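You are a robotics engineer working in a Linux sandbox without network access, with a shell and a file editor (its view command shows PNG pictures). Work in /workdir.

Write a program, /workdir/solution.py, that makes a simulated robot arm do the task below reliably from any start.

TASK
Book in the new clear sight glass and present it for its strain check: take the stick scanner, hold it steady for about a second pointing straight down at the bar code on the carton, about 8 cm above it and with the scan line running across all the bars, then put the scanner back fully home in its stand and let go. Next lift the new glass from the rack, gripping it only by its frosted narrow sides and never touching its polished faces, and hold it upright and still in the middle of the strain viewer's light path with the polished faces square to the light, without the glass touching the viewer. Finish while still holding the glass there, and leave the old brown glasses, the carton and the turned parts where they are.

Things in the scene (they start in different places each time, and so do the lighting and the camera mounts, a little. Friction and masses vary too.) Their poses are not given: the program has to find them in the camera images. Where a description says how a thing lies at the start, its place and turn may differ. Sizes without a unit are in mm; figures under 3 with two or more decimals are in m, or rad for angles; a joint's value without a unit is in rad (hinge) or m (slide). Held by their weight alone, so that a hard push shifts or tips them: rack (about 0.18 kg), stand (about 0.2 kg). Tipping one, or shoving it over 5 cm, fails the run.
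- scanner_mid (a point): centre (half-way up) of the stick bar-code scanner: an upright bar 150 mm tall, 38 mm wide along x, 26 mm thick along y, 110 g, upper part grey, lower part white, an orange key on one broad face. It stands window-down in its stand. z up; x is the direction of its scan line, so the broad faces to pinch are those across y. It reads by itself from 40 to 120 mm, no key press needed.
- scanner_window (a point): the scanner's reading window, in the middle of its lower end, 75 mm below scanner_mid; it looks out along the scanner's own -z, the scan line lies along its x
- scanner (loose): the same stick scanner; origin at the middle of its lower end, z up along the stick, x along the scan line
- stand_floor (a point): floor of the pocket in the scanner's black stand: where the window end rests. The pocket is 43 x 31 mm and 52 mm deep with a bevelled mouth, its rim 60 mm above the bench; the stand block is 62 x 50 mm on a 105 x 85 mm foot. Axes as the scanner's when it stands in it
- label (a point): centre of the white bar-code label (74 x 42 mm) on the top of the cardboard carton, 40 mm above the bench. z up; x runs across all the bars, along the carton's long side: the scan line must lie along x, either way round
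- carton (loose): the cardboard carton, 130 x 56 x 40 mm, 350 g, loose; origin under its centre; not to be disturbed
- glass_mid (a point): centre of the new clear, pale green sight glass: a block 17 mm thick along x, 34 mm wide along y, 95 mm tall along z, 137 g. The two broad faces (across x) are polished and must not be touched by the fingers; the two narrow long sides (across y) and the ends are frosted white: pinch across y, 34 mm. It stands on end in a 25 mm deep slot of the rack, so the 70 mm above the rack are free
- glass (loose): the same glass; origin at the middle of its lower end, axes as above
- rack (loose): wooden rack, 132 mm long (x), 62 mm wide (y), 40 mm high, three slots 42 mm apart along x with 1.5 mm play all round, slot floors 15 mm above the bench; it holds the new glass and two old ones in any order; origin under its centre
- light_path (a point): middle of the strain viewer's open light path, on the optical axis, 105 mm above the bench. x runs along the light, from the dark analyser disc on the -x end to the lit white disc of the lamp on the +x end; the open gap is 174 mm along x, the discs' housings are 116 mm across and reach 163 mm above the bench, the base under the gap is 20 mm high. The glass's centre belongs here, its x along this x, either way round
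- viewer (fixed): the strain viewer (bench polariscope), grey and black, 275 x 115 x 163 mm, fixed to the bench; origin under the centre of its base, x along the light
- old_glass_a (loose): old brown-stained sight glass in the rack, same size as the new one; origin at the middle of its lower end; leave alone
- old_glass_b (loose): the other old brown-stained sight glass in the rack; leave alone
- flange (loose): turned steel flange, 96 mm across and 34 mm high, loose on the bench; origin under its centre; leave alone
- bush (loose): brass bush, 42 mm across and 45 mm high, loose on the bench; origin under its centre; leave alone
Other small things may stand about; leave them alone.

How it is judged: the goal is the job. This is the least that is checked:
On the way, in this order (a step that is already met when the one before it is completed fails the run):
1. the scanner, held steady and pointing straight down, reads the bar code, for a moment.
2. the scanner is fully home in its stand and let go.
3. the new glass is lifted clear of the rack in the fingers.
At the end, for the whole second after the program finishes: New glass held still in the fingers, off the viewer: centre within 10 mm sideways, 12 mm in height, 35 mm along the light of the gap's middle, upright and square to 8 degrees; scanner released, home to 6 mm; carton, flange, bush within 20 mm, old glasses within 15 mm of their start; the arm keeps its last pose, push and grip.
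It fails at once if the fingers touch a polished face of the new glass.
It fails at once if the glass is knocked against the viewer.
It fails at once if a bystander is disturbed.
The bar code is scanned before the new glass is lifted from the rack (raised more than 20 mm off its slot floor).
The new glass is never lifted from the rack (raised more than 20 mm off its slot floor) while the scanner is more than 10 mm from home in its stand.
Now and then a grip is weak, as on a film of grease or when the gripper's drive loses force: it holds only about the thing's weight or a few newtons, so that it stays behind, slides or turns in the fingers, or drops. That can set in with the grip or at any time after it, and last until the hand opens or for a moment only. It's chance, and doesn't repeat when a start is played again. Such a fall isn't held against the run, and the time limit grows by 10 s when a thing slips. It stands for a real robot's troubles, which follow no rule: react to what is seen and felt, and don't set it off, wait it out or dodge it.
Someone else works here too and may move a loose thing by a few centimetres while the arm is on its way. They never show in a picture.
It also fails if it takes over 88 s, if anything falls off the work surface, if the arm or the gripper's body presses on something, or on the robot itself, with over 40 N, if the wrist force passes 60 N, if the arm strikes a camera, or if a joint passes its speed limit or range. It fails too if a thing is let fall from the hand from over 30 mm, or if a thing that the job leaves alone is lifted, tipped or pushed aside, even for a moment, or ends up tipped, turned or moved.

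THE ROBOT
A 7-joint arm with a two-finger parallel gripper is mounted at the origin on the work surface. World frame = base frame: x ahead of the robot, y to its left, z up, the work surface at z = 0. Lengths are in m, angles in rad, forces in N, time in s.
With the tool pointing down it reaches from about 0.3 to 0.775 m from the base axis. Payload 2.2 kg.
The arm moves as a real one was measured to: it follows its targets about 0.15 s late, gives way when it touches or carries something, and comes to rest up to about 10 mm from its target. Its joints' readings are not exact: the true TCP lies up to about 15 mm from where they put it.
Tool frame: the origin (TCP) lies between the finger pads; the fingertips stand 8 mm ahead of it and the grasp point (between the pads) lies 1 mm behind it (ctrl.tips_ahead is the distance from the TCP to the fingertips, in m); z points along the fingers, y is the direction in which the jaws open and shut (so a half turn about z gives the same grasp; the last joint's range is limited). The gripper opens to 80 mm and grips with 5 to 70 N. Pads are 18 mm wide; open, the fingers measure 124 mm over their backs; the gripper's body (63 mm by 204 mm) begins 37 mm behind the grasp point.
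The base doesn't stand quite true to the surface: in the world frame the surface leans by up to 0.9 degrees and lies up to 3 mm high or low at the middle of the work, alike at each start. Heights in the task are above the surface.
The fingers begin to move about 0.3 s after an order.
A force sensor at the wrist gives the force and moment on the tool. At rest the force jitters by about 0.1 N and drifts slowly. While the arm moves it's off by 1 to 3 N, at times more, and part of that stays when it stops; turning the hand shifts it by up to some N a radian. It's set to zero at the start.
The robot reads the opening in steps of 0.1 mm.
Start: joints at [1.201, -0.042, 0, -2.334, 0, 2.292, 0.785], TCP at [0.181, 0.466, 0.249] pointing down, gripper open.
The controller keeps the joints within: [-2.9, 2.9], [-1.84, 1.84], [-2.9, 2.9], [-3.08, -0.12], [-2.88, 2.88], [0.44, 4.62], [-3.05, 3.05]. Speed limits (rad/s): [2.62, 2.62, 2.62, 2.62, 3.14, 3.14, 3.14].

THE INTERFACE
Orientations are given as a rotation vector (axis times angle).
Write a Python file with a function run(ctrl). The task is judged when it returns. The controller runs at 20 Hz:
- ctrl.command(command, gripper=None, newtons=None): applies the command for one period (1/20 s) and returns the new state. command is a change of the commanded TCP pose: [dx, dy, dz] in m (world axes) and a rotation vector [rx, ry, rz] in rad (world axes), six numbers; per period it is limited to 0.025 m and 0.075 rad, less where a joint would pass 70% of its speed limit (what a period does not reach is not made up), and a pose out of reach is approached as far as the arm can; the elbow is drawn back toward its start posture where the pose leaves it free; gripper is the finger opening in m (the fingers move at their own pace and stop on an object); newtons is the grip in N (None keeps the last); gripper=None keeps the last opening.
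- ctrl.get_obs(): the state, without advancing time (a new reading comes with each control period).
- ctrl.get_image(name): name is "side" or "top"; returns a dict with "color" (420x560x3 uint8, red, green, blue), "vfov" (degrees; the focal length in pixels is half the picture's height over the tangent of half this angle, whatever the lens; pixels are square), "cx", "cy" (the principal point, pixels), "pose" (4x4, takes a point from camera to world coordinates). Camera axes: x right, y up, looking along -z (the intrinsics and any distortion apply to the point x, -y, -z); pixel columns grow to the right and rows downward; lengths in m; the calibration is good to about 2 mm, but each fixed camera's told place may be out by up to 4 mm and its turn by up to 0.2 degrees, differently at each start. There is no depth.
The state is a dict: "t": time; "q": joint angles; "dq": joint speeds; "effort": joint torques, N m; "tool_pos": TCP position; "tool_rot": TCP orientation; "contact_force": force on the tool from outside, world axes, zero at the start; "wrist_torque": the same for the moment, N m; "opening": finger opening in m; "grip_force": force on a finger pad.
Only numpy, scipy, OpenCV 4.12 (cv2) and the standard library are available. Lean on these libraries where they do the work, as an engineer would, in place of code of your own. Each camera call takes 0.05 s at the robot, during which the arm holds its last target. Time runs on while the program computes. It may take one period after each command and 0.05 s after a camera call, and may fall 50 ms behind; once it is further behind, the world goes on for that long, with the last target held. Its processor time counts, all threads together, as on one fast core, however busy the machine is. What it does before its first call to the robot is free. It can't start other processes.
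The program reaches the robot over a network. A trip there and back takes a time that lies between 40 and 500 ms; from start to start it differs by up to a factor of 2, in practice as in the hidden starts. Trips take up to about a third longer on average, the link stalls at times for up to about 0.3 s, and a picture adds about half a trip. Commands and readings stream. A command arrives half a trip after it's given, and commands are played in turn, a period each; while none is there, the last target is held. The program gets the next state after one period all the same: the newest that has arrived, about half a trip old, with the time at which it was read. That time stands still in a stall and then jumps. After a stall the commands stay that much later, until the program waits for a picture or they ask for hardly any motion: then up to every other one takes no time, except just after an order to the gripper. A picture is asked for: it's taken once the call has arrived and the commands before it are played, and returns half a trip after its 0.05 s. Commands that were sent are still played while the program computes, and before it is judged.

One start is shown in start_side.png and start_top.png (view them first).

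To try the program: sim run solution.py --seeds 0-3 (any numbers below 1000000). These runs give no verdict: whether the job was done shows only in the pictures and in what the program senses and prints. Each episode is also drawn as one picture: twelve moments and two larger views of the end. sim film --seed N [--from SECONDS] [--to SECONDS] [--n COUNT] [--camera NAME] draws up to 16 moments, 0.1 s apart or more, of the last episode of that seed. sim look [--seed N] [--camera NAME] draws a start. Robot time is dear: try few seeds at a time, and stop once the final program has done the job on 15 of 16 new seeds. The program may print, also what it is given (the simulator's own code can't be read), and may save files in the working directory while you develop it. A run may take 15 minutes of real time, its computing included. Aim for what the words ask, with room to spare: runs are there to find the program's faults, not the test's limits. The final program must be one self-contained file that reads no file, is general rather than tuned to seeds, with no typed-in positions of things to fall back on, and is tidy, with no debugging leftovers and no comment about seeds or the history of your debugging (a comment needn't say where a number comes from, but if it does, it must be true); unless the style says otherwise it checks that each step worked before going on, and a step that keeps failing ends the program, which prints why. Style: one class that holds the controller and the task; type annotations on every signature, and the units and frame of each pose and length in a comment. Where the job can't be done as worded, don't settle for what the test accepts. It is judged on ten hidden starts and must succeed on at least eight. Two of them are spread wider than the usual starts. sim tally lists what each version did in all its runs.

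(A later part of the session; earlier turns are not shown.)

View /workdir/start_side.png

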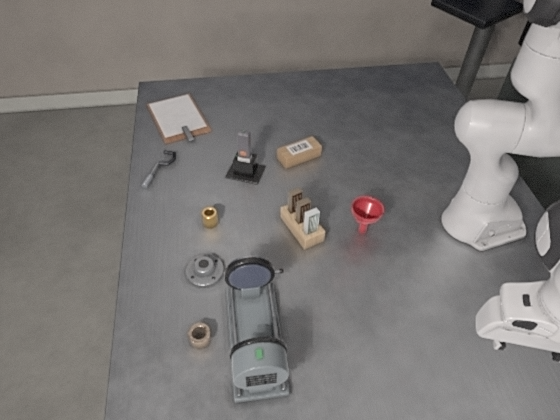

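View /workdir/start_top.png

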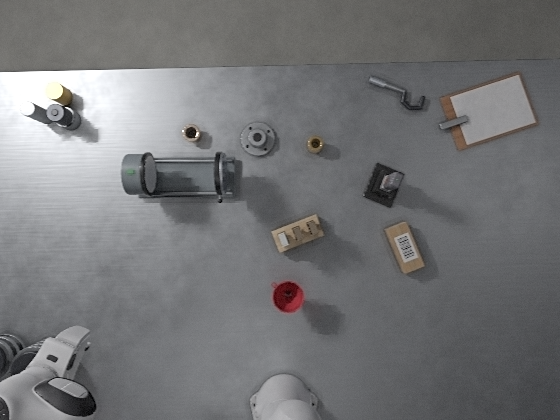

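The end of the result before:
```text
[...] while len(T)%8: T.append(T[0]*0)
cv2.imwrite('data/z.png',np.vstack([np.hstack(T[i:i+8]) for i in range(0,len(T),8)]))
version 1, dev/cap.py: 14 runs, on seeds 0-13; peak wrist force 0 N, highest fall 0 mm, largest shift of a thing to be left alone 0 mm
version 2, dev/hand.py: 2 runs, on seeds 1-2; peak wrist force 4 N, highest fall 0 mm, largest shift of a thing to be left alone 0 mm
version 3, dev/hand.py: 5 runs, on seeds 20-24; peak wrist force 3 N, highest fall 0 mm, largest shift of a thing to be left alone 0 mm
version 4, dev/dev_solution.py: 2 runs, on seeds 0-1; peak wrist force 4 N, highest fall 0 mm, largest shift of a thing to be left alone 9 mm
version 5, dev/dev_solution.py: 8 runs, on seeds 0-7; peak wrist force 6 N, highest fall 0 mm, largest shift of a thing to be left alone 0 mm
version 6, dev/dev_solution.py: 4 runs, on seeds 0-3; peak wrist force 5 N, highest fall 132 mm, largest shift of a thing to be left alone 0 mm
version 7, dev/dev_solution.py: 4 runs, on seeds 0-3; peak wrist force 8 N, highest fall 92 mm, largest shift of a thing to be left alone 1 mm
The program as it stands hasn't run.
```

```bash
cd /workdir && cat -n solution.py | sed -n 700,760p; cat -n solution.py | sed -n '1000,$p'; cat dev/show.py
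```

```text
   700	        for spot, (rests, height, yaws) in product(spots, (([np.eye(4)], half, 180), ([lying, lying @ quarter], .02, 360))):
   701	            guesses = [pose((*spot, height + .02), (0, 0, yaw * DEG)) @ rest @ foot
   702	                       for rest in rests for yaw in range(0, yaws, 10)]
   703	            leads.append(self.hunt([top], thing, guesses, .05, [.02]))
   704	
   705	        found, before = [], (self.state.copy(), self.covariance.copy())
   706	        for _, lead in sorted(leads, key=lambda entry: -entry[0])[:3]:
   707	            centre = lead @ np.linalg.inv(foot)
   708	            level = np.cross((0, 0, 1), centre[:3, 2])
   709	            pitches = range(-40, 41, 8) if centre[2, 2] < .9 else [0]
   710	            guesses = [displaced(centre, np.r_[0, 0, 0, level * pitch * DEG + (0, 0, yaw * DEG)]) @ roll @ foot
   711	                       for pitch in pitches for yaw in (-4, 0, 4) for roll in (np.eye(4), quarter)]
   712	            self.mount(thing, "world", self.hunt(views, thing, guesses, .025, np.arange(12) * .004)[1], FALL_SPREAD)
   713	            self.refine([(view, [thing], 0) for view in views], rounds=4)
   714	            found.append((min(self.fit_of(view, [thing]) for view in views), self.where(thing)))
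   715	            self.state, self.covariance = before[0].copy(), before[1].copy()
   716	            if found[-1][0] > .65:
   717	                break
   718	        score, frame = max(found, key=lambda entry: entry[0])
   719	        if score < SEEN:
   720	            raise RuntimeError(f"the {thing} fell and cannot be made out")
   721	        centre = frame @ np.linalg.inv(foot)
   722	        if thing == "glass" and frame[2, 2] < .9 and frame[:2, 2] @ (centre[:2, 3] - lost_at[:2]) < 0:
   723	            frame = centre @ DOWN @ foot  # its ends look alike, and it topples top first
   724	        self.mount(thing, "world", frame, FALL_SPREAD)
   725	        self.refine([(view, [thing], 0) for view in views])
   726	
   727	    # ------------------------------------------------------------ planning
   728	
   729	    def strain(self, joints: Array, goal: Array) -> tuple[Array, float]:
   730	        """Joint angles (rad) at a TCP pose, and a penalty that is 0 if it is in reach with room all round."""
   731	        joints, possible = rehearse(joints, goal, self.posture)
   732	        links = arm_frames(joints)
   733	        wrist = apply(goal, np.array([(0, 0, -z) for z in (.16, .21, .26, .30)]))
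   734	        points = np.vstack([apply(goal, BODY_POINTS), wrist, np.linspace(links[5][:3, 3], links[3][:3, 3], 5),
   735	                            apply(goal, FINGER_POINTS)])
   736	        radii = np.repeat([0, .05, .075, -.006], [len(BODY_POINTS), 4, 5, len(FINGER_POINTS)])
   737	        room = (apply(np.linalg.inv(self.bench(self.state)), points)[:, 2] - radii).min()
   738	        for name, (model, frame) in self.scene(self.state, self.obs).items():
   739	            if name not in (*HAND, "cap", self.target):
   740	                local = apply(np.linalg.inv(frame), points)
   741	                for planes in (part["planes"] for part in MODELS[model]):
   742	                    room = min(room, ((local @ planes[:, :3].T + planes[:, 3]).max(1) - radii).min())
   743	        return joints, 1000 * max(0.0, .008 - room) + (0 if possible else 100)
   744	
   745	    def either_way(self, goal: Array, pivot: Array, joints: Array) -> tuple[Array, Array, float, float]:
   746	        """The better of a TCP pose and its half turn about the z of a pivot (world pose), from joint angles.
   747	
   748	        Returns that pose, its joint angles (rad), its penalty and its joint cost.
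   749	        """
   750	        options = []
   751	        for option in (goal, pivot @ HALF_TURN @ np.linalg.inv(pivot) @ goal):
   752	            after, penalty = self.strain(joints, option)
   753	            options.append((option, after, penalty, joint_cost(joints, after)))
   754	        return min(options, key=lambda entry: entry[2] + entry[3])
   755	
   756	    def choose_pinch(self, thing: str) -> Array:
   757	        """TCP pose in a thing's frame for gripping it: the least tilted one that also suits where it must go."""
   758	        facts, frame = THINGS[thing], self.where(thing)
   759	        stops = [self.where("viewer") @ CHECK_POSE]
   760	        if thing == "scanner":
  1000	    def put_home(self) -> None:
  1001	        """Lower the scanner to the floor of its stand and let go.
  1002	
  1003	        If it lands on the rim it is tried a little to either side, first along the side camera's line of
  1004	        sight, where the pictures say least.
  1005	        """
  1006	        depth = THINGS["scanner"]["rim"] - THINGS["scanner"]["floor"]
  1007	        sight = (self.side_eye - self.where("stand")[:3, 3]) * (1, 1, 0)
  1008	        sight /= np.linalg.norm(sight)
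  1009	
  1010	        def aim(height: float, offset: Sequence[float] = (0, 0)) -> Array:
  1011	            shift = offset[0] * sight + offset[1] * np.cross((0, 0, 1), sight)
  1012	            return self.carrying(pose(shift) @ self.where("stand") @ self.seat("scanner") @ pose((0, 0, height)))
  1013	
  1014	        self.approach("stand", lambda: aim(depth + .025))
  1015	        for offset in .004 * np.array([(0, 0), (-1, 0), (1, 0), (0, 1), (0, -1), (-2, 0), (2, 0), (0, 0)]):
  1016	            self.move(aim(depth + .006, offset), CREEP, limit=4)
  1017	            self.settle(.001, 1.2)
  1018	            self.move(aim(-.002, offset), 1.2 * CREEP, limit=4.5)
  1019	            self.rest(.2)
  1020	            self.look("stand")
  1021	            if self.is_at(aim(0, offset), .006):
  1022	                return self.release()
  1023	            self.note("the scanner did not go home")
  1024	            self.move(self.above(self.goal, THINGS["scanner"]["rim"] + .012), SLOW)
  1025	        raise RuntimeError("the scanner does not go into its stand")
  1026	
  1027	    def present(self) -> None:
  1028	        """Lower the glass into the light path, and check that it stays there."""
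  1029	        def aim(height: float) -> Array:
  1030	            return self.carrying(self.where("viewer") @ CHECK_POSE @ pose((0, 0, height)))
  1031	
  1032	        steady = 0
  1033	        for _ in range(2 * TRIES):
  1034	            if self.shifted:
  1035	                self.inspect(aim(.05))
  1036	            if not self.is_at(aim(0), .003):
  1037	                self.travel(aim(0))
  1038	                self.settle()
  1039	            self.rest(.4)
  1040	            self.look("viewer")
  1041	            steady = steady + 1 if self.is_at(aim(0), .004) and not self.shifted else 0
  1042	            if steady == 2:
  1043	                return
  1044	        raise RuntimeError("the glass does not stay still in the light path")
  1045	
  1046	    def inspect(self, goal: Array) -> None:
  1047	        """At a TCP pose, turn the glass aslant to the side camera: face on, a tilt and a slide look alike."""
  1048	        self.travel(goal)
  1049	        sight = goal[:3, 3] - self.side_eye
  1050	        options = [displaced(goal, np.r_[0, 0, 0, 0, 0, turn * DEG]) for turn in (-35, 35)]
  1051	        self.move(max(options, key=lambda option: abs(option[:3, 1] @ sight) - self.strain(self.obs["q"], option)[1]),
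  1052	                  FAST)
  1053	        self.settle(.003, 1.0)
  1054	        self.look("viewer")
  1055	        self.move(goal, FAST)
  1056	        self.shifted = False
  1057	
  1058	    def book_in(self) -> None:
  1059	        """Scan the bar code, if that is still to do, and put the scanner home."""
  1060	        if self.scanned and self.mounts["scanner"][0] == "stand":
  1061	            return
  1062	        self.take("scanner")
  1063	        if not self.scanned:
  1064	            self.scan()
  1065	        self.put_home()
  1066	        if not self.is_home("scanner"):
  1067	            raise GripLost("the scanner is not seen in its stand")
  1068	
  1069	    def check_glass(self) -> None:
  1070	        """Take the new glass and hold it in the viewer."""
  1071	        self.take("glass")
  1072	        self.present()
  1073	
  1074	    def recover(self, thing: str) -> None:
  1075	        """After a failed grip: open the hand and find out where the thing is."""
  1076	        lost_at = self.tcp()[:3, 3]
  1077	        untouched = self.mounts[thing][0] == "world" and self.obs["opening"] > .015
  1078	        self.release()
  1079	        if untouched or self.is_home(thing):
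  1080	            return
  1081	        self.travel(self.parked)
  1082	        self.rest(.3)
  1083	        if not self.is_home(thing):
  1084	            self.find_fallen(thing, lost_at)
  1085	
  1086	    def persist(self, thing: str, work: Callable[[], None]) -> None:
  1087	        """Do a piece of work on a thing, starting it again whenever the grip fails."""
  1088	        self.target = thing
  1089	        for _ in range(TRIES):
  1090	            try:
  1091	                return work()
  1092	            except GripLost as reason:
  1093	                self.note(str(reason))
  1094	                self.recover(thing)
  1095	        raise RuntimeError(f"the grip on the {thing} keeps failing")
  1096	
  1097	    def perform(self) -> None:
  1098	        """The whole job; raises RuntimeError with the reason when a step keeps failing."""
  1099	        self.survey()
  1100	        self.calibrate()
  1101	        self.persist("scanner", self.book_in)
  1102	        self.persist("glass", self.check_glass)
  1103	
  1104	
  1105	def run(ctrl: Any) -> None:
  1106	    """Entry point: do the job, or print why it could not be done."""
  1107	    try:
  1108	        SightGlassJob(ctrl).perform()
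  1109	        print("done: the glass is held in the light path")
  1110	    except RuntimeError as reason:
  1111	        print(f"stopped: {reason}")
from off import *
np.set_printoptions(precision=1,suppress=True,linewidth=220)
def load(L,key):
    J=SightGlassJob(Fake(L['top'],L['side'],L['before']['obs']))
    for k,v in L.get(key,L['before']).items(): setattr(J,k,v.copy() if hasattr(v,'copy') else v)
    J.obs=L['before']['obs']; return J
def draw(J,L,cam,c,size=50,k=4):
    view=make_view(cam,L[cam],J.obs); e=match(view,J.edges(view,list(J.scene(J.state,J.obs))),0); u=project(view,J.camera(view,J.state),c).round().astype(int)
    im=cv2.copyMakeBorder(L[cam]['color'],300,300,300,300,0)[u[1]+300-size:u[1]+300+size,u[0]+300-size:u[0]+300+size,::-1]
    im=cv2.resize(np.clip(im*1.1,0,255).astype(np.uint8),None,fx=k,fy=k,interpolation=cv2.INTER_CUBIC)
    for p,q in zip(e['pixel'],e['weight']*EDGE_WIDTH[e['channel']]**2): cv2.circle(im,tuple(((p-u+size+.5)*k).astype(int)),1,(0,255,0) if q>.25 else (0,0,255),-1)
    cv2.putText(im,f"{J.obs['t']:.1f} {L['phase']}",(3,14),0,.5,(0,255,255),1); return im
if __name__=='__main__':
    R=pickle.load(open(f'data/run{sys.argv[1]}.pkl','rb')); t0,t1=(float(a) for a in sys.argv[2:4]) if len(sys.argv)>2 else (0,999); T=[]
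    for L in R['looks'][1:]:
        J=load(L,'after'); B=load(L,'before')
        if not t0<=J.obs['t']<=t1: continue
        T.append(draw(J,L,'side',J.where('hand')[:3,3]-[0,0,.06])); v=make_view('side',L['side'],J.obs)
        print(f"{J.obs['t']:.1f}",L['phase'],' '.join(f"{k}{difference(J.where(k),B.where(k))[[0,1,2,5]]*[1e3,1e3,1e3,57]}{J.fit_of(v,[k]):.2f}" for k in ['hand']+([L['phase'][5:]] if L['phase'].startswith('look') else [])+([J.held] if J.held else [])),
           (difference(np.linalg.inv(J.where('hand'))@J.where(J.held),DOWN)[:3]*1e3 if J.held else ''),round(J.obs['opening']*1e3,1),round(J.obs['grip_force'],1),J.obs['contact_force'])
    while len(T)%5: T.append(0*T[0])
    cv2.imwrite('data/z.png',np.vstack([np.hstack(T[i:i+5]) for i in range(0,len(T),5)]))
```

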